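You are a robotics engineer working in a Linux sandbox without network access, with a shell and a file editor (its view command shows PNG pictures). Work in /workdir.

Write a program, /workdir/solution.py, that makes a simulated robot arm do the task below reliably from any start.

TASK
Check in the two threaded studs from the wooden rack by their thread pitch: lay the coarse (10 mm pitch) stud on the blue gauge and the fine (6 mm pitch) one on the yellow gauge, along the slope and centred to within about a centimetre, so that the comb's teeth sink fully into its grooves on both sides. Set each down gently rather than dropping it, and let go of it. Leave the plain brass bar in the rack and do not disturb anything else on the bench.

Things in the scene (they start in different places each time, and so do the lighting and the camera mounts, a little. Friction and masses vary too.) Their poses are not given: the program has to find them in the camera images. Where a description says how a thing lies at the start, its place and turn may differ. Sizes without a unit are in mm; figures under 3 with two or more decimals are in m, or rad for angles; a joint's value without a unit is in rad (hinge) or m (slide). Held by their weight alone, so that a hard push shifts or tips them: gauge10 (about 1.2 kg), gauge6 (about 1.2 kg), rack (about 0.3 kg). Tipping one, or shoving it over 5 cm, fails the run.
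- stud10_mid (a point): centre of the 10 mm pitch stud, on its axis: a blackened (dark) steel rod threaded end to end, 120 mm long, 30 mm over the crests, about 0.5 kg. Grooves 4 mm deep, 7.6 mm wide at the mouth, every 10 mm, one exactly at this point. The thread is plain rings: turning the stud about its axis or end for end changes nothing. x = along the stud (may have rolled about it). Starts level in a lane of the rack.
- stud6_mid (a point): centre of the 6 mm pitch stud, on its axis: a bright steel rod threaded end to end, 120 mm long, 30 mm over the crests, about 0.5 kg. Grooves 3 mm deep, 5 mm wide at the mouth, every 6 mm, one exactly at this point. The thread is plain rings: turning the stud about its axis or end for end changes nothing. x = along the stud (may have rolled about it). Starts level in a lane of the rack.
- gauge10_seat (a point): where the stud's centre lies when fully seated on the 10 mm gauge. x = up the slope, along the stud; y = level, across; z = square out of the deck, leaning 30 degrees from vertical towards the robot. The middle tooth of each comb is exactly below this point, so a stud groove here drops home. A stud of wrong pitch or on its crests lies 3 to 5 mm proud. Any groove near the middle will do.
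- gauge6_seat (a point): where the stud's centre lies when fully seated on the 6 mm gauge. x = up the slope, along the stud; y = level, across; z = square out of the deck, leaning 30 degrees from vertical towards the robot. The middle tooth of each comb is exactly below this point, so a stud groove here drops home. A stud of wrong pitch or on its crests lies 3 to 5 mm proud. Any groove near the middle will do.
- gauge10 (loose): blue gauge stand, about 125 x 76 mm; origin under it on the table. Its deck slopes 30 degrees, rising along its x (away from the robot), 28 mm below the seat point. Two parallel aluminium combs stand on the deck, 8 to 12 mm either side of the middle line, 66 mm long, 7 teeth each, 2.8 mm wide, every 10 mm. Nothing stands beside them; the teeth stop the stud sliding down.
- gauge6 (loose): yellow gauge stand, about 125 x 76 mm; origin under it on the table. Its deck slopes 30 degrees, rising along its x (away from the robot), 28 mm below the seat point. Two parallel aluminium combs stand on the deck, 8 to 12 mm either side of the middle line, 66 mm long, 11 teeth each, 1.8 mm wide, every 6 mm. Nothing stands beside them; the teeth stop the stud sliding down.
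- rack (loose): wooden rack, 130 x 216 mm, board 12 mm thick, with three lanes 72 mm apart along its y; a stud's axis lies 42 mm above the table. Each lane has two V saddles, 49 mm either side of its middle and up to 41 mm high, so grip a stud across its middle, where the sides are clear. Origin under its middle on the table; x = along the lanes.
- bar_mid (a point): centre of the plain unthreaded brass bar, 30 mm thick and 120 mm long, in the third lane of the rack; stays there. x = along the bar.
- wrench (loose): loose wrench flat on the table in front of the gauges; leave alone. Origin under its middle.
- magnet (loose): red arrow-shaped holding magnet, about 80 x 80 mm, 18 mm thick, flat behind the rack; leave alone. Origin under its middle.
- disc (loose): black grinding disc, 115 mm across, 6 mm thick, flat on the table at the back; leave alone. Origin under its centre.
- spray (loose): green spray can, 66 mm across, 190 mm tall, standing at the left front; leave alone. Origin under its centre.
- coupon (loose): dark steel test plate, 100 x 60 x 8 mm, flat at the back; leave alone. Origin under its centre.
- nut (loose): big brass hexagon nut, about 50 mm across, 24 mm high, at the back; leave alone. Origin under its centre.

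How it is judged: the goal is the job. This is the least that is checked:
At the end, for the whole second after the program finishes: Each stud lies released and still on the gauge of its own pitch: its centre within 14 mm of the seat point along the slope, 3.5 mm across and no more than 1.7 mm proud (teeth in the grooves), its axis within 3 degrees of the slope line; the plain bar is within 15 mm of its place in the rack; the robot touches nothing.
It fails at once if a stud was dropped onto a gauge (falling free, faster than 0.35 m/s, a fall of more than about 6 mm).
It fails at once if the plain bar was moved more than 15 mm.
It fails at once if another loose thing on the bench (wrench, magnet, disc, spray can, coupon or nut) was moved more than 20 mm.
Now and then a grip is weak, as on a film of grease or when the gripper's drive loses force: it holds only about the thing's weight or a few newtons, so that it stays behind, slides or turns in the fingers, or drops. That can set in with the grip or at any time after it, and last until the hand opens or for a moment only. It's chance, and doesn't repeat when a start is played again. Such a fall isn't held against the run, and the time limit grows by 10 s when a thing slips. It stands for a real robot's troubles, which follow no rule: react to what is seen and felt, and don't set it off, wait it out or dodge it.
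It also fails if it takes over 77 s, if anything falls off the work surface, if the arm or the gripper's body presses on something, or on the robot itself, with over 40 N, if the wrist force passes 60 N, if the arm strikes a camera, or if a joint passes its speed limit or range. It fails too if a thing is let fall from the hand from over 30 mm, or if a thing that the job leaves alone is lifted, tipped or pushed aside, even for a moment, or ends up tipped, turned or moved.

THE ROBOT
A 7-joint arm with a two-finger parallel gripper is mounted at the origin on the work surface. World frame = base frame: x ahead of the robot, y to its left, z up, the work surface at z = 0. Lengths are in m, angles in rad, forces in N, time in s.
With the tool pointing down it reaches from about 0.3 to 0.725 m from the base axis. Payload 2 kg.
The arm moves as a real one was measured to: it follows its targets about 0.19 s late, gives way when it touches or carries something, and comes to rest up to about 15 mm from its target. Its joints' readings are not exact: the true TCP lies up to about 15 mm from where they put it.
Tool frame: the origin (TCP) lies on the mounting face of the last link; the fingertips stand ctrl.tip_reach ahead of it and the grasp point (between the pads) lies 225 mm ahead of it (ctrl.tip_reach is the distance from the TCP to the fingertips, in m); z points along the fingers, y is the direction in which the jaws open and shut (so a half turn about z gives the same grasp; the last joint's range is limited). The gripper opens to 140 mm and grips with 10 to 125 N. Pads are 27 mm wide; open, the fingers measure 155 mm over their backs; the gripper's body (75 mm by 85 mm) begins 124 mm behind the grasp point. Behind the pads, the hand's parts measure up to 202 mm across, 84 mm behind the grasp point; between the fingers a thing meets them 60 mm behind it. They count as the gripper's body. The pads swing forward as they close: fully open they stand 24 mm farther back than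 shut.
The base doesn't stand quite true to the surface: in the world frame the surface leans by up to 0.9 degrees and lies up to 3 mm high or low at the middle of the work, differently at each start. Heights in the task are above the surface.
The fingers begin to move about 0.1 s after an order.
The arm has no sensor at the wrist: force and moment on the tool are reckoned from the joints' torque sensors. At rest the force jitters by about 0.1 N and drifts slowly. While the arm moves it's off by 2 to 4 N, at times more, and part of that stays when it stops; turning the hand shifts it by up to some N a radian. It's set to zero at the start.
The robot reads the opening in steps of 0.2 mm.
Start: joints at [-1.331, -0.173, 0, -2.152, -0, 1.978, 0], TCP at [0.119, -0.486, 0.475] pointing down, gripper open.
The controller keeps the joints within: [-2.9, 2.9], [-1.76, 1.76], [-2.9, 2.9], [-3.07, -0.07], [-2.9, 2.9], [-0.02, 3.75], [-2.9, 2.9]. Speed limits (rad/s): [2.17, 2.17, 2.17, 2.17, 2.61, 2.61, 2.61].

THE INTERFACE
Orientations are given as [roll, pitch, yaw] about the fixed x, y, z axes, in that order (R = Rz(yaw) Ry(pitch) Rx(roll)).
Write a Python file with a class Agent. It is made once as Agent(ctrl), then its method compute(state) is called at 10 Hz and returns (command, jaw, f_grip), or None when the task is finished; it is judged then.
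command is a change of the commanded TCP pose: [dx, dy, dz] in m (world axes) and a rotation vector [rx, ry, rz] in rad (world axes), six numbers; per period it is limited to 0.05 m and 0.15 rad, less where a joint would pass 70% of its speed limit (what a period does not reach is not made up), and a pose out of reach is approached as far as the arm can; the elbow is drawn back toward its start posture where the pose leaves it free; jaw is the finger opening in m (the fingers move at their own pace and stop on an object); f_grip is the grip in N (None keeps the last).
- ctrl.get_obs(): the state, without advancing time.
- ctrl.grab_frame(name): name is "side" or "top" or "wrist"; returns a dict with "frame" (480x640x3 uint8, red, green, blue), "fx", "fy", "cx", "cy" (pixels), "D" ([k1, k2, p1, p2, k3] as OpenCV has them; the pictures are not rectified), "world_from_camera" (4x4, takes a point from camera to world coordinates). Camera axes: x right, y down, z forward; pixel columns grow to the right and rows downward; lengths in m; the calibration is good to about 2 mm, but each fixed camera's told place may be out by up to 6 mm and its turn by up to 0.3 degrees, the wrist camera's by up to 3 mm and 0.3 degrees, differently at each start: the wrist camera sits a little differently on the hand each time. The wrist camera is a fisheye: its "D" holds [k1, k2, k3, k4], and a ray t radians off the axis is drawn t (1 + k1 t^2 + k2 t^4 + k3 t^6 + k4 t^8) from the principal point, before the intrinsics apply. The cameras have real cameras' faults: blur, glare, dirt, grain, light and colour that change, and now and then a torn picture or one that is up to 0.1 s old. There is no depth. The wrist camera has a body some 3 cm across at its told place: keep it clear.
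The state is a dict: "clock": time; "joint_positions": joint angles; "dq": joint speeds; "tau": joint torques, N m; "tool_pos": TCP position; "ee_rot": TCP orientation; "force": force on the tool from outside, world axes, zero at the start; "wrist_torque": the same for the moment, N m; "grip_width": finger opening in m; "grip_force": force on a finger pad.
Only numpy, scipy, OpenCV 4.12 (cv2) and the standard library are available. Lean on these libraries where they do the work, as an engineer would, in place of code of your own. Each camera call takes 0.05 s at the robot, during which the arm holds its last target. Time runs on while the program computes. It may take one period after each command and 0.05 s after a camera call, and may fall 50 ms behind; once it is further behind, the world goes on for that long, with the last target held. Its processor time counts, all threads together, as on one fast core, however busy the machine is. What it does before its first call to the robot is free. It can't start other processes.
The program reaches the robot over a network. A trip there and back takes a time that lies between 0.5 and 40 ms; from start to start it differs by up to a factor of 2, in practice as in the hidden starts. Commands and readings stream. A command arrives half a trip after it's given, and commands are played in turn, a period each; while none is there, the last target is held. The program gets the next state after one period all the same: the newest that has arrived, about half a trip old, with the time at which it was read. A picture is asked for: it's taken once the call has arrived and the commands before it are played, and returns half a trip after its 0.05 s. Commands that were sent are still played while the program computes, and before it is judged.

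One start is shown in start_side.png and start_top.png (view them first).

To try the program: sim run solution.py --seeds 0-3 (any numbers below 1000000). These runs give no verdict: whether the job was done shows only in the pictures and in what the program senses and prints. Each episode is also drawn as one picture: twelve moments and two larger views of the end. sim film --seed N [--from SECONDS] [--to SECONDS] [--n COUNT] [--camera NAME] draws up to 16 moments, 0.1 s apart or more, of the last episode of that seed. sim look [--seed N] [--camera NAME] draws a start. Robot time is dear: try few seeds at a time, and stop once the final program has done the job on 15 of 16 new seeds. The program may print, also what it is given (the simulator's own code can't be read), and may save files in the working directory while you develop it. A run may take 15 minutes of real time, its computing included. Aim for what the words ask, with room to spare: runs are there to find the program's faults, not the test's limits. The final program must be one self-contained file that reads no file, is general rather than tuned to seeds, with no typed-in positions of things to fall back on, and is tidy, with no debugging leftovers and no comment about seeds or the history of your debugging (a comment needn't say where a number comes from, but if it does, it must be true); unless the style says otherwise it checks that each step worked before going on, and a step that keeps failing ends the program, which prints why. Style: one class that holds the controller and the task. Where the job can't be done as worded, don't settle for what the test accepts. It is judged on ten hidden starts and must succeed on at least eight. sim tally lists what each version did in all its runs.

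View /workdir/start_side.png

View /workdir/start_top.png

```bash
cd /workdir; ls -la; sim --help; sim run --help; sim look --help; sim film --help; nproc; python3 -c "import cv2,scipy,numpy;print(cv2.__version__,scipy.__version__,numpy.__version__)"; python3 -c "import matplotlib"
```

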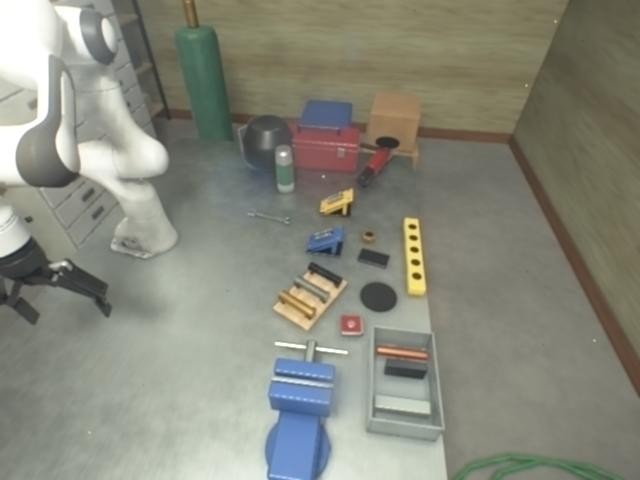

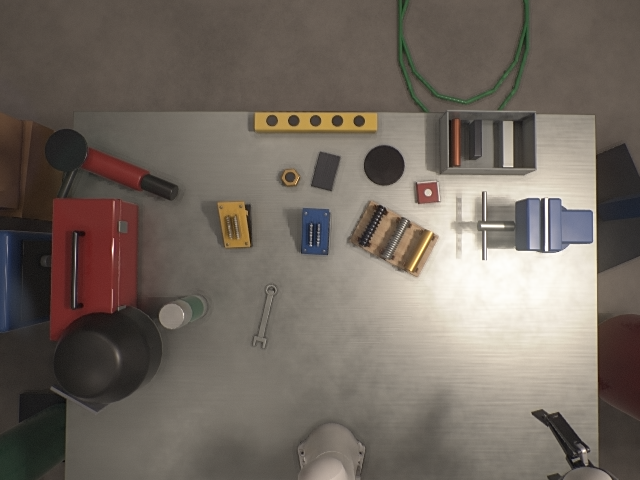

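```text
total 656
drwxr-xr-x  3 agent agent   4096 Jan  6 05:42 .
drwxr-xr-x 23 root  root    4096 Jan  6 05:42 ..
drwxr-xr-x  2 agent agent   4096 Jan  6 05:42 pics
-rw-r--r--  1 agent agent 306954 Jan  1  1970 start_side.png
-rw-r--r--  1 agent agent 349417 Jan  1  1970 start_top.png
usage: sim [-h] {run,look,film,tally} ...

positional arguments:
  {run,look,film,tally}

options:
  -h, --help            show this help message and exit
usage: sim run [-h] [--seeds SEEDS] [--film] program

positional arguments:
  program

options:
  -h, --help     show this help message and exit
  --seeds SEEDS
  --film
usage: sim look [-h] [--seed SEED] [--camera CAMERA]

options:
  -h, --help       show this help message and exit
  --seed SEED
  --camera CAMERA
usage: sim film [-h] [--seed SEED] [--from START] [--to STOP] [--n N]
                [--camera CAMERA]

options:
  -h, --help       show this help message and exit
  --seed SEED
  --from START
  --to STOP
  --n N
  --camera CAMERA
4
4.12.0 1.16.1 2.3.5
Traceback (most recent call last):
  File "<string>", line 1, in <module>
    import matplotlib
ModuleNotFoundError: No module named 'matplotlib'
```

```bash
cd /workdir; for s in 0 1 2 3 4 5; do sim look --seed $s --camera top; done; sim look --seed 0 --camera wrist; sim look --seed 1; ls pics; sim tally
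```

```text
picture: /workdir/pics/look_1.png
picture: /workdir/pics/look_2.png
picture: /workdir/pics/look_3.png
picture: /workdir/pics/look_4.png
picture: /workdir/pics/look_5.png
picture: /workdir/pics/look_6.png
picture: /workdir/pics/look_7.png
picture: /workdir/pics/look_8.png
look_1.png
look_2.png
look_3.png
look_4.png
look_5.png
look_6.png
look_7.png
look_8.png
no runs yet
```

```bash
cd /workdir; python3 -c "
import cv2,numpy as np
I=[cv2.imread(f'pics/look_{i}.png') for i in range(1,9)]
print([i.shape for i in I])
cv2.imwrite('m.png',np.vstack([np.hstack(I[0:3]),np.hstack(I[3:6])]))"
```

View /workdir/m.png

View /workdir/pics/look_7.png

```text
[(480, 640, 3), (480, 640, 3), (480, 640, 3), (480, 640, 3), (480, 640, 3), (480, 640, 3), (480, 640, 3), (480, 640, 3)]
```

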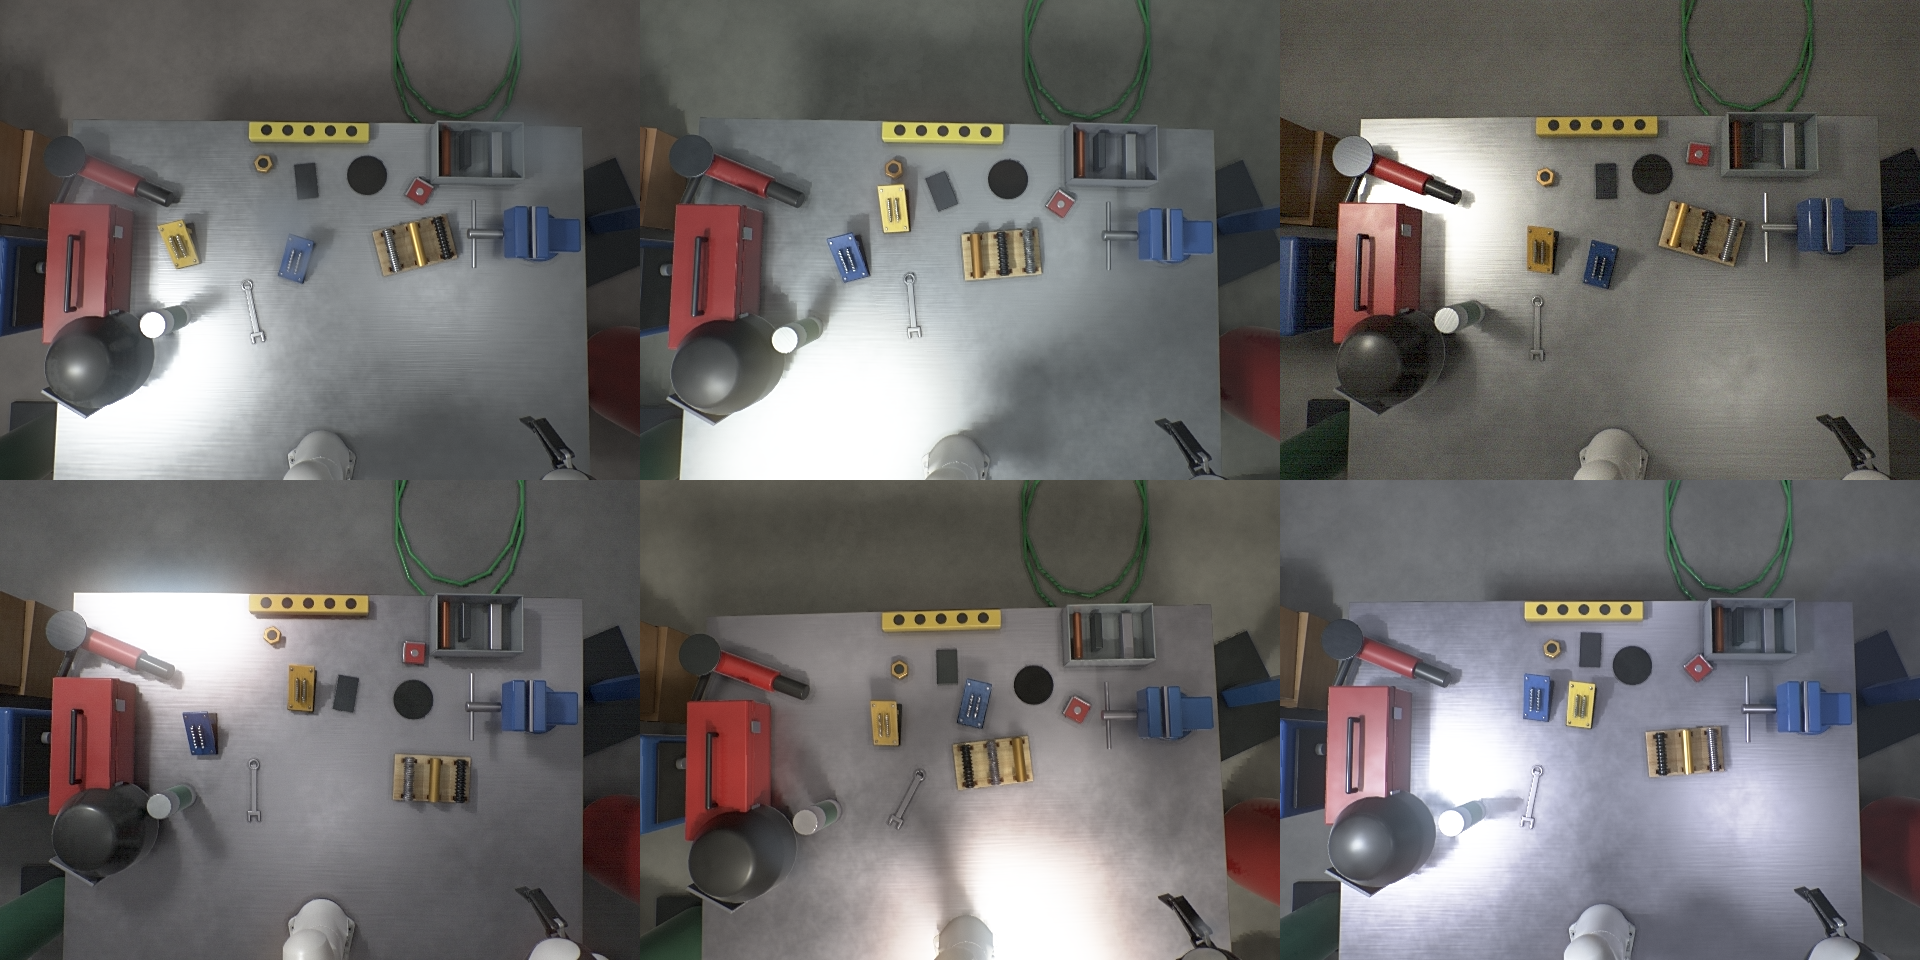

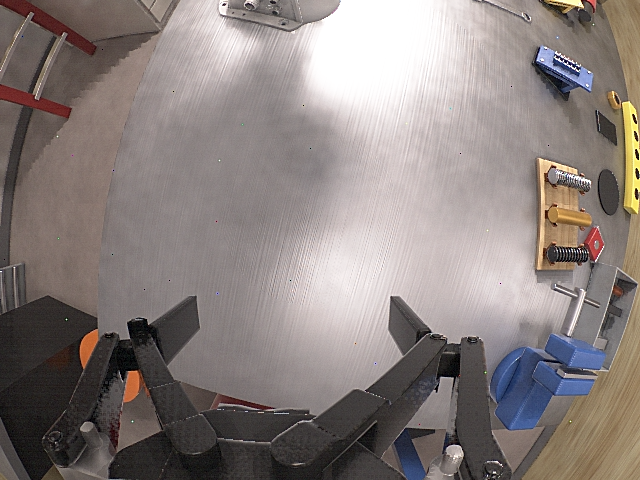

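```bash
cd /workdir; mkdir -p d; cat > p0.py <<'E'
import numpy as np, pickle, time
np.set_printoptions(precision=4,suppress=True)
class Agent:
    def __init__(s,c):
        s.c=c
    def compute(s,st):
        print(st, s.c.tip_reach, [a for a in dir(s.c) if a[0]!='_'])
        F={n:s.c.grab_frame(n) for n in ('top','side','wrist')}
        for n,f in F.items(): print(n,{k:v for k,v in f.items() if k!='frame'})
        pickle.dump((st,F),open(f'd/start_{int(time.time()*1000)}.pkl','wb'))
        return None
E
time sim run p0.py --seeds 0-1; ls d pics
```

```text
seed 0: ran (1.49 s)
  peaks (forces smoothed over 0.04 s; joint_speed as a share of its limit): {'wrist_N': 0.06, 'joint_speed': 0.0}
  printed:
    {'clock': 0.0, 'joint_positions': array([-1.331 , -0.1742,  0.    , -2.1535,  0.    ,  1.9784,  0.    ]), 'dq': array([-0.0014, -0.0001, -0.0012,  0.0002,  0.0005,  0.0024,  0.0004]), 'tau': array([ -0.089 , -25.2955,  -0.2149,  24.0417,   0.6553,   2.5782,
             0.0897]), 'tool_pos': array([ 0.1186, -0.4853,  0.4746]), 'ee_rot': array([ 3.1416,  0.0009, -1.331 ]), 'force': array([0., 0., 0.]), 'wrist_torque': array([-0.003 , -0.0019, -0.0045]), 'grip_force': 0.0, 'grip_width': 0.13994399999999999} 0.2439 ['IKError', 'get_obs', 'grab_frame', 'tip_reach']
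    top {'fx': 431.4, 'fy': 430.9333333333333, 'cx': 329.1466666666667, 'cy': 240.1, 'D': array([-0.0546,  0.0641,  0.0003, -0.    , -0.0207]), 'world_from_camera': array([[ 0.0111, -0.9981,  0.061 ,  0.5273],
           [-0.9999, -0.0105,  0.01  , -0.0247],
           [-0.0094, -0.0611, -0.9981,  1.2302],
           [ 0.    ,  0.    ,  0.    ,  1.    ]])}
    side {'fx': 349.69333333333327, 'fy': 349.48, 'cx': 320.84666666666664, 'cy': 244.40666666666667, 'D': array([0., 0., 0., 0., 0.]), 'world_from_camera': array([[ 0.9958,  0.0572, -0.072 ,  0.6809],
           [ 0.0914, -0.7049,  0.7034, -0.8283],
           [-0.0105, -0.707 , -0.7071,  0.8935],
           [ 0.    ,  0.    ,  0.    ,  1.    ]])}
    wrist {'fx': 299.088, 'fy': 299.17600000000004, 'cx': 316.976, 'cy': 273.46, 'D': array([-0.0229,  0.0008, -0.0012, -0.0002]), 'world_from_camera': array([[ 0.9713,  0.2323,  0.0514,  0.1207],
           [ 0.2379, -0.9492, -0.206 , -0.412 ],
           [ 0.0009,  0.2123, -0.9772,  0.4543],
           [ 0.    ,  0.    ,  0.    ,  1.    ]])}
seed 1: ran (1.48 s)
  peaks (forces smoothed over 0.04 s; joint_speed as a share of its limit): {'wrist_N': 0.06, 'joint_speed': 0.0}
  printed:
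    {'clock': 0.0, 'joint_positions': array([-1.331 , -0.1742,  0.    , -2.1536,  0.    ,  1.9784, -0.    ]), 'dq': array([-0.0012, -0.0004,  0.0016,  0.0014,  0.0012,  0.0011,  0.0007]), 'tau': array([  0.2836, -25.4208,   0.2345,  24.063 ,   0.7101,   2.5805,
             0.0877]), 'tool_pos': array([ 0.1186, -0.4853,  0.4746]), 'ee_rot': array([-3.1416,  0.0009, -1.331 ]), 'force': array([0., 0., 0.]), 'wrist_torque': array([ 0.0045, -0.0102,  0.003 ]), 'grip_force': 0.0, 'grip_width': 0.13994399999999999} 0.2439 ['IKError', 'get_obs', 'grab_frame', 'tip_reach']
    top {'fx': 431.4, 'fy': 430.9333333333333, 'cx': 329.1466666666667, 'cy': 240.1, 'D': array([-0.0546,  0.0641,  0.0003, -0.    , -0.0207]), 'world_from_camera': array([[ 0.0146, -0.9986,  0.0514,  0.5413],
           [-0.9996, -0.0159, -0.0248,  0.0072],
           [ 0.0256, -0.051 , -0.9984,  1.2102],
           [ 0.    ,  0.    ,  0.    ,  1.    ]])}
    side {'fx': 349.69333333333327, 'fy': 349.48, 'cx': 320.84666666666664, 'cy': 244.40666666666667, 'D': array([0., 0., 0., 0., 0.]), 'world_from_camera': array([[ 0.9909,  0.0801, -0.1078,  0.7082],
           [ 0.133 , -0.6964,  0.7052, -0.8226],
           [-0.0186, -0.7131, -0.7008,  0.8927],
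           [ 0.    ,  0.    ,  0.    ,  1.    ]])}
    wrist {'fx': 299.088, 'fy': 299.17600000000004, 'cx': 316.976, 'cy': 273.46, 'D': array([-0.0229,  0.0008, -0.0012, -0.0002]), 'world_from_camera': array([[ 0.9713,  0.2323,  0.0513,  0.1207],
           [ 0.2379, -0.9492, -0.206 , -0.412 ],
           [ 0.0009,  0.2123, -0.9772,  0.4543],
           [ 0.    ,  0.    ,  0.    ,  1.    ]])}
2 run
d:
start_1799214257114.pkl
start_1799214257170.pkl

pics:
look_1.png
look_2.png
look_3.png
look_4.png
look_5.png
look_6.png
look_7.png
look_8.png

real	0m5.409s
user	0m0.028s
sys	0m0.009s
```

```bash
cd /workdir; for s in $(seq 6 35); do sim look --seed $s --camera top >/dev/null; done; python3 -c "
import cv2,numpy as np
I=[cv2.imread(f'pics/look_{i}.png')[110:370,120:520] for i in range(9,39)]
cv2.imwrite('m.png',np.vstack([np.hstack(I[k:k+5]) for k in range(0,30,5)]))"
```

View /workdir/m.png

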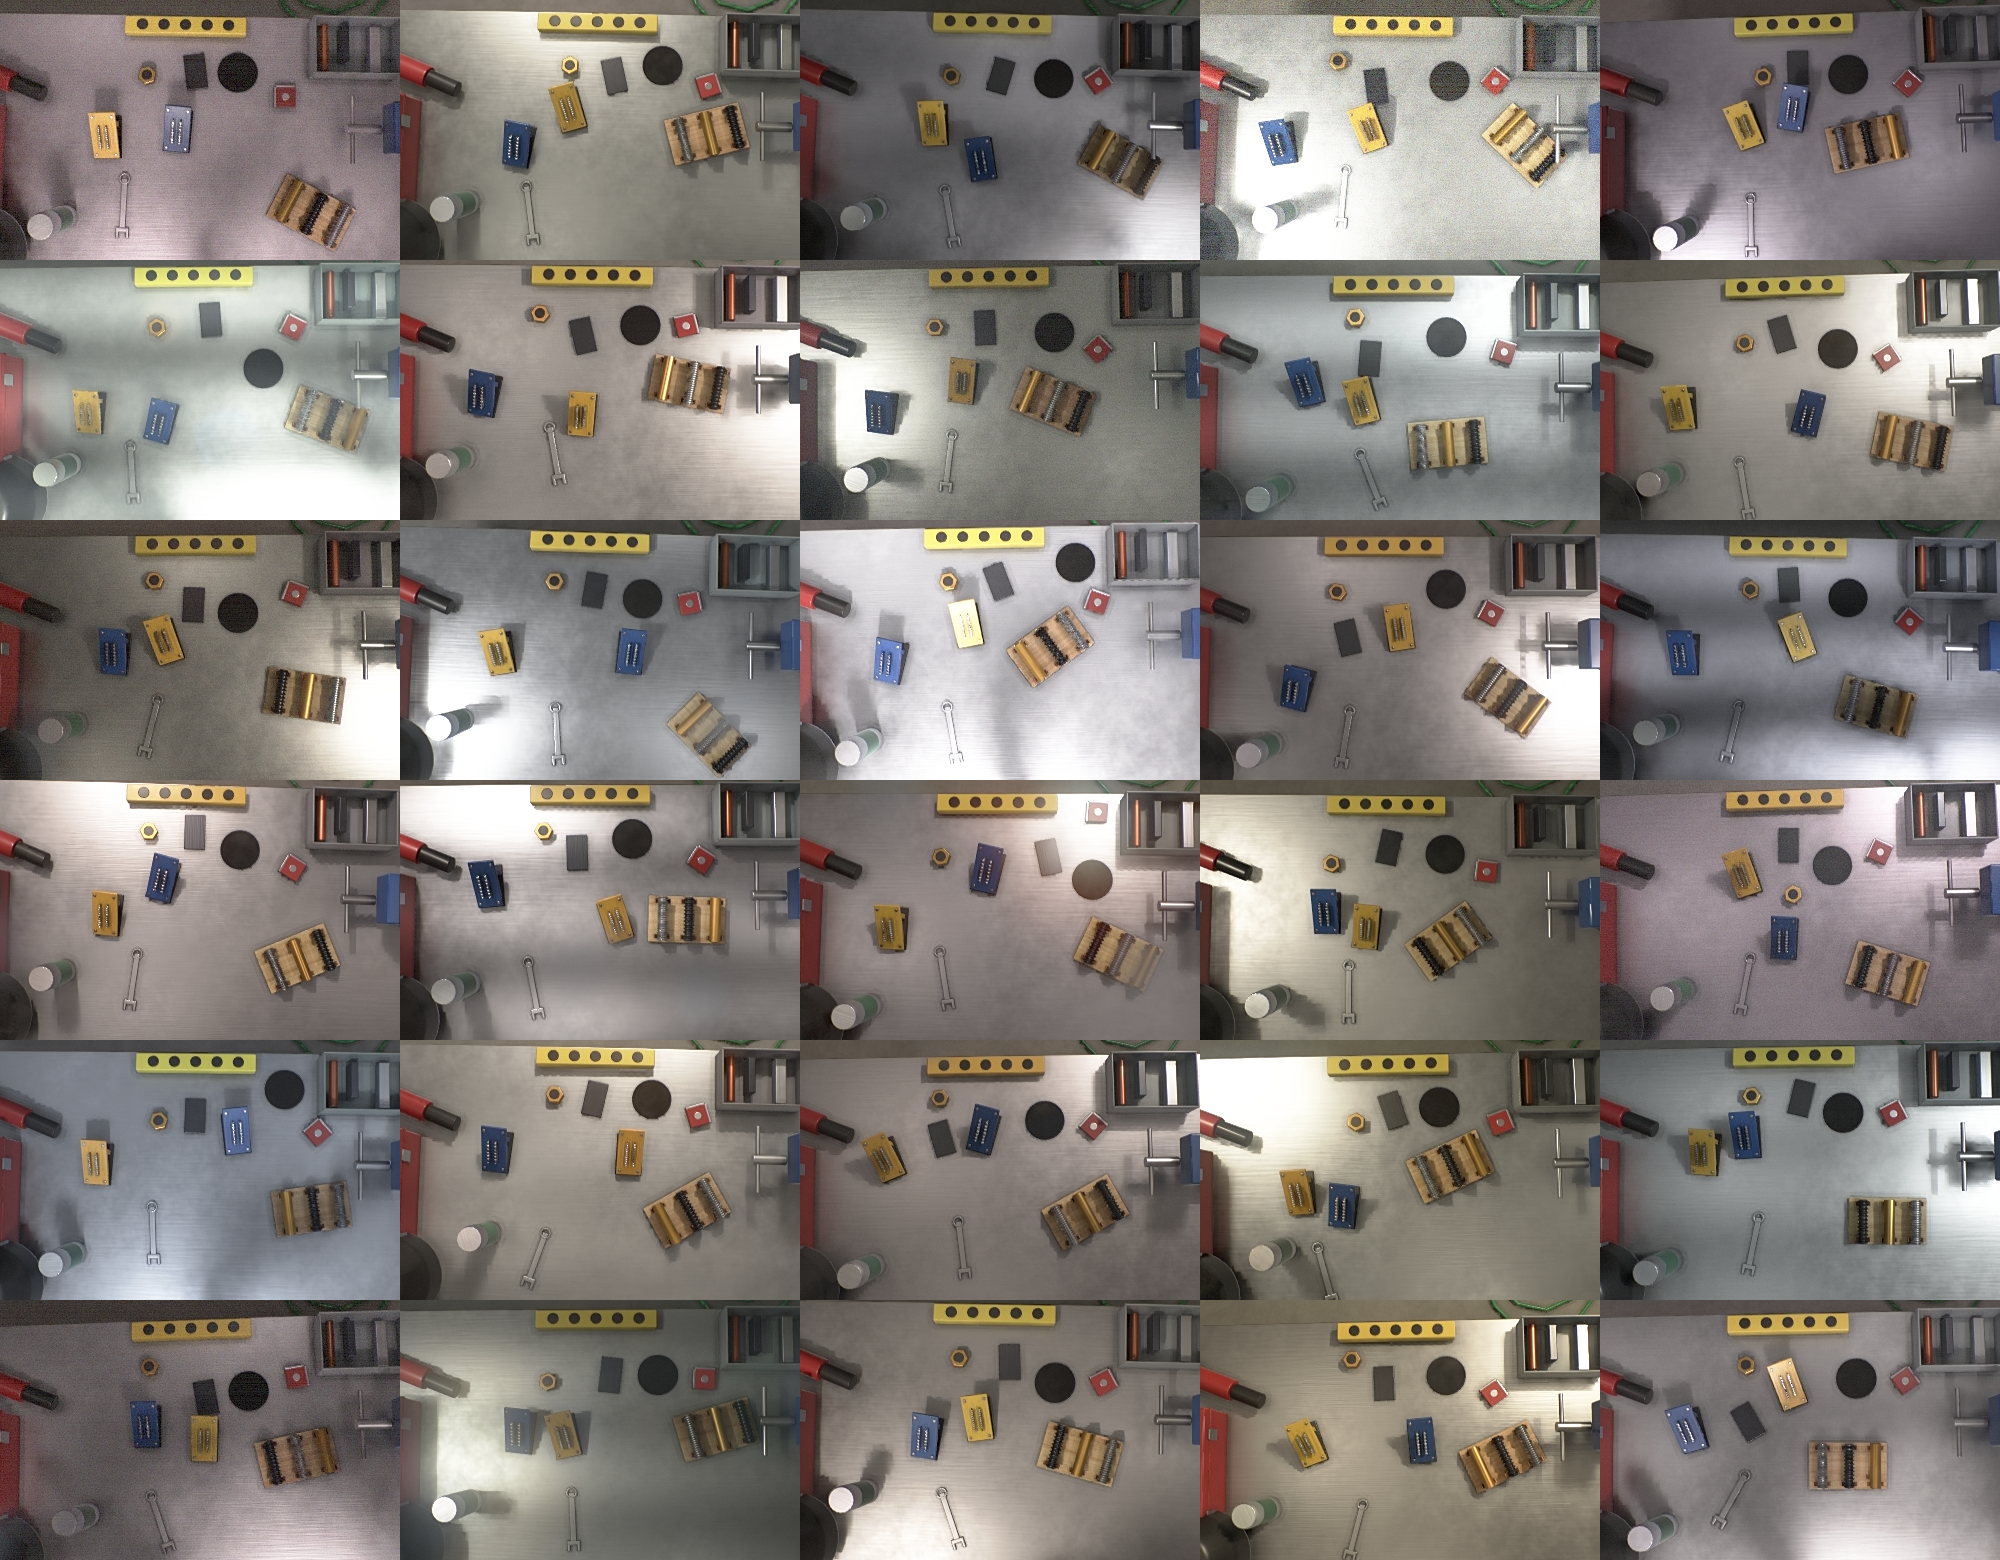

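```bash
cd /workdir; cat > lib0.py <<'E'
import numpy as np, cv2
from scipy.spatial.transform import Rotation as Rot
def project(f,P):
    T=f['world_from_camera']; P=np.asarray(P,float); sh=P.shape[:-1]
    c=(P.reshape(-1,3)-T[:3,3])@T[:3,:3]; D=f['D']
    if len(D)==4:
        r=np.hypot(c[:,0],c[:,1])+1e-12; t=np.arctan2(r,c[:,2]); t2=t*t
        s=t*(1+t2*(D[0]+t2*(D[1]+t2*(D[2]+t2*D[3]))))/r; x,y=c[:,0]*s,c[:,1]*s
    else:
        a,b=c[:,0]/c[:,2],c[:,1]/c[:,2]; r2=a*a+b*b; s=1+r2*(D[0]+r2*(D[1]+r2*D[4]))
        x=a*s+2*D[2]*a*b+D[3]*(r2+2*a*a); y=b*s+D[2]*(r2+2*b*b)+2*D[3]*a*b
    return np.stack([x*f['fx']+f['cx'],y*f['fy']+f['cy']],-1).reshape(*sh,2)
def sample(f,P,img=None,interp=cv2.INTER_LINEAR):
    uv=project(f,P).astype(np.float32)
    return cv2.remap(f['frame'] if img is None else img,uv[...,0],uv[...,1],interp,borderMode=cv2.BORDER_REPLICATE)
CELL=.004
XS=np.arange(.24,.80,CELL); YS=np.arange(-.50,.50,CELL)
def plan(f,h):
    X,Y=np.meshgrid(XS,YS,indexing='ij')
    im=sample(f,np.stack([X,Y,X*0+h],-1),cv2.GaussianBlur(f['frame'],(0,0),.8)).astype(np.float32)
    L=np.log(im+12); L-=np.median(L.reshape(-1,3)-L.mean(-1).reshape(-1,1),0)
    r,g,b=L.transpose(2,0,1)
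    warm=np.minimum(r,g)-b-np.maximum(0,(r-g)-1.2*(g-b)).clip(0); blue=np.minimum(b-r,2*(b-g))
    return np.clip((warm-.04)/.16,0,1),np.clip((blue-.05)/.2,0,1)
def box(m,L,W,yaws,ring=.014):
    n=int((np.hypot(L,W)/2+ring*1.5)/CELL); g=np.arange(-n,n+1)*CELL; X,Y=np.meshgrid(g,g,indexing='ij'); best=(-9,)
    for a in yaws:
        d=np.maximum(abs(X*np.cos(a)+Y*np.sin(a))-L/2,abs(-X*np.sin(a)+Y*np.cos(a))-W/2)
        i=np.clip(.5-d/CELL,0,1); o=np.clip(.5-(d-ring)/CELL,0,1)-i; e=i*(d>-ring)
        k=.5*i/i.sum()+.5*e/e.sum()-1.5*o/o.sum()
        s=cv2.filter2D(m,-1,k.astype(np.float32),borderType=cv2.BORDER_REPLICATE)
        j=np.unravel_index(s.argmax(),s.shape)
        if s[j]>best[0]: best=(float(s[j]),XS[j[0]],YS[j[1]],a)
    return best
def survey(f):
    w,_=plan(f,.012); rack=box(w,.13,.216,np.radians(np.arange(-60,61,4)))
    w,b=plan(f,.055); ya=np.radians(np.arange(-36,37,4))
    X,Y=np.meshgrid(XS-rack[1],YS-rack[2],indexing='ij');a=rack[3]
    w[(abs(X*np.cos(a)+Y*np.sin(a))<.075)&(abs(-X*np.sin(a)+Y*np.cos(a))<.118)]=0
    return rack,box(b,.115,.076,ya),box(w,.115,.076,ya)
E
cat > t0.py <<'E'
from lib0 import *
import pickle,glob,time
f=pickle.load(open(sorted(glob.glob('d/start*'))[0],'rb'))[1]['top'];I=[]
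for i in range(9,39):
    im=cv2.imread(f'pics/look_{i}.png');f['frame']=im[...,::-1].copy();t=time.process_time();r=survey(f)
    print(i-3,np.round(r,2).tolist(),round(time.process_time()-t,2))
    for (s,x,y,a),(L,W,h) in zip(r,[(.13,.216,.012),(.115,.076,.055),(.115,.076,.055)]):
        P=Rot.from_euler('z',a).apply(np.array([[1,1,0],[1,-1,0],[-1,-1,0],[-1,1,0]])*[L/2,W/2,0])+[x,y,h]
        cv2.polylines(im,[project(f,P).round().astype(np.int32)],True,(0,0,255))
    I.append(im[110:370,120:520])
cv2.imwrite('m.png',np.vstack([np.hstack(I[k:k+5]) for k in range(0,30,5)]))
E
python3 t0.py
```

View /workdir/m.png

```text
6 [[0.59, 0.38, -0.3, -0.49], [0.52, 0.6, 0.08, 0.0], [0.48, 0.6, 0.28, 0.14]] 0.3
7 [[0.56, 0.6, -0.29, 0.28], [0.68, 0.56, 0.24, 0.0], [0.62, 0.65, 0.1, 0.28]] 0.29
8 [[0.63, 0.52, -0.32, -0.49], [0.78, 0.52, 0.06, 0.21], [0.53, 0.61, 0.2, 0.14]] 0.29
9 [[0.59, 0.56, -0.34, -0.77], [0.6, 0.56, 0.34, 0.35], [0.62, 0.61, 0.1, 0.42]] 0.29
10 [[0.68, 0.57, -0.17, 0.21], [0.61, 0.67, 0.03, -0.14], [0.56, 0.62, 0.17, 0.42]] 0.23
11 [[0.31, 0.52, -0.34, -0.35], [0.78, 0.52, 0.12, -0.21], [0.74, 0.54, 0.32, 0.07]] 0.22
12 [[0.64, 0.62, -0.24, -0.21], [0.64, 0.59, 0.34, 0.0], [0.68, 0.54, 0.06, 0.0]] 0.23
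13 [[0.43, 0.57, -0.14, -0.35], [0.73, 0.54, 0.34, 0.0], [0.69, 0.62, 0.12, 0.0]] 0.25
14 [[0.59, 0.46, -0.12, 0.07], [0.58, 0.61, 0.27, 0.35], [0.59, 0.58, 0.12, 0.28]] 0.26
15 [[0.6, 0.46, -0.3, -0.21], [0.77, 0.54, -0.01, -0.21], [0.54, 0.54, 0.34, 0.28]] 0.29
16 [[0.5, 0.48, -0.28, -0.14], [0.55, 0.6, 0.25, 0.07], [0.55, 0.62, 0.11, 0.35]] 0.29
17 [[0.5, 0.37, -0.29, -0.77], [0.72, 0.6, -0.07, -0.14], [0.59, 0.6, 0.3, 0.28]] 0.29
18 [[0.66, 0.62, -0.13, 0.63], [0.73, 0.57, 0.32, -0.07], [0.54, 0.66, 0.1, 0.21]] 0.29
19 [[0.52, 0.47, -0.29, -0.63], [0.72, 0.49, 0.3, -0.14], [0.62, 0.66, 0.02, 0.14]] 0.29
20 [[0.66, 0.45, -0.2, -0.28], [0.61, 0.59, 0.34, 0.14], [0.62, 0.64, 0.02, 0.35]] 0.31
21 [[0.69, 0.47, -0.26, 0.42], [0.68, 0.68, 0.12, -0.21], [0.72, 0.59, 0.27, 0.0]] 0.29
22 [[0.62, 0.58, -0.23, 0.0], [0.59, 0.66, 0.32, 0.28], [0.7, 0.58, -0.03, 0.35]] 0.3
23 [[0.46, 0.48, -0.31, -0.42], [0.53, 0.71, 0.05, -0.21], [0.58, 0.56, 0.32, 0.14]] 0.31
24 [[0.7, 0.52, -0.12, 0.63], [0.71, 0.59, 0.22, 0.07], [0.71, 0.56, 0.1, -0.07]] 0.3
25 [[0.65, 0.43, -0.23, -0.28], [0.81, 0.52, 0.06, 0.0], [0.62, 0.69, 0.17, 0.35]] 0.29
26 [[0.61, 0.5, -0.3, 0.14], [0.6, 0.72, -0.08, 0.07], [0.6, 0.61, 0.3, 0.07]] 0.31
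27 [[0.63, 0.49, -0.23, 0.56], [0.67, 0.65, 0.3, 0.0], [0.66, 0.66, -0.07, -0.07]] 0.29
28 [[0.65, 0.49, -0.22, 0.49], [0.63, 0.72, 0.06, -0.21], [0.6, 0.62, 0.33, 0.49]] 0.24
29 [[0.56, 0.61, -0.13, 0.42], [0.77, 0.5, 0.17, 0.0], [0.53, 0.54, 0.29, 0.28]] 0.22
30 [[0.65, 0.46, -0.23, 0.0], [0.6, 0.69, 0.16, 0.14], [0.55, 0.64, 0.28, 0.07]] 0.22
31 [[0.58, 0.53, -0.26, 0.21], [0.59, 0.62, 0.16, 0.14], [0.61, 0.57, 0.0, 0.0]] 0.22
32 [[0.47, 0.61, -0.31, 0.28], [0.2, 0.6, 0.24, 0.0], [0.6, 0.59, 0.12, 0.28]] 0.22
33 [[0.59, 0.54, -0.21, -0.28], [0.69, 0.58, 0.22, 0.0], [0.54, 0.64, 0.08, 0.14]] 0.27
34 [[0.64, 0.53, -0.28, 0.49], [0.72, 0.58, -0.04, 0.14], [0.59, 0.55, 0.26, 0.49]] 0.26
35 [[0.59, 0.5, -0.12, 0.0], [0.56, 0.59, 0.32, 0.42], [0.58, 0.71, 0.04, 0.35]] 0.29
```

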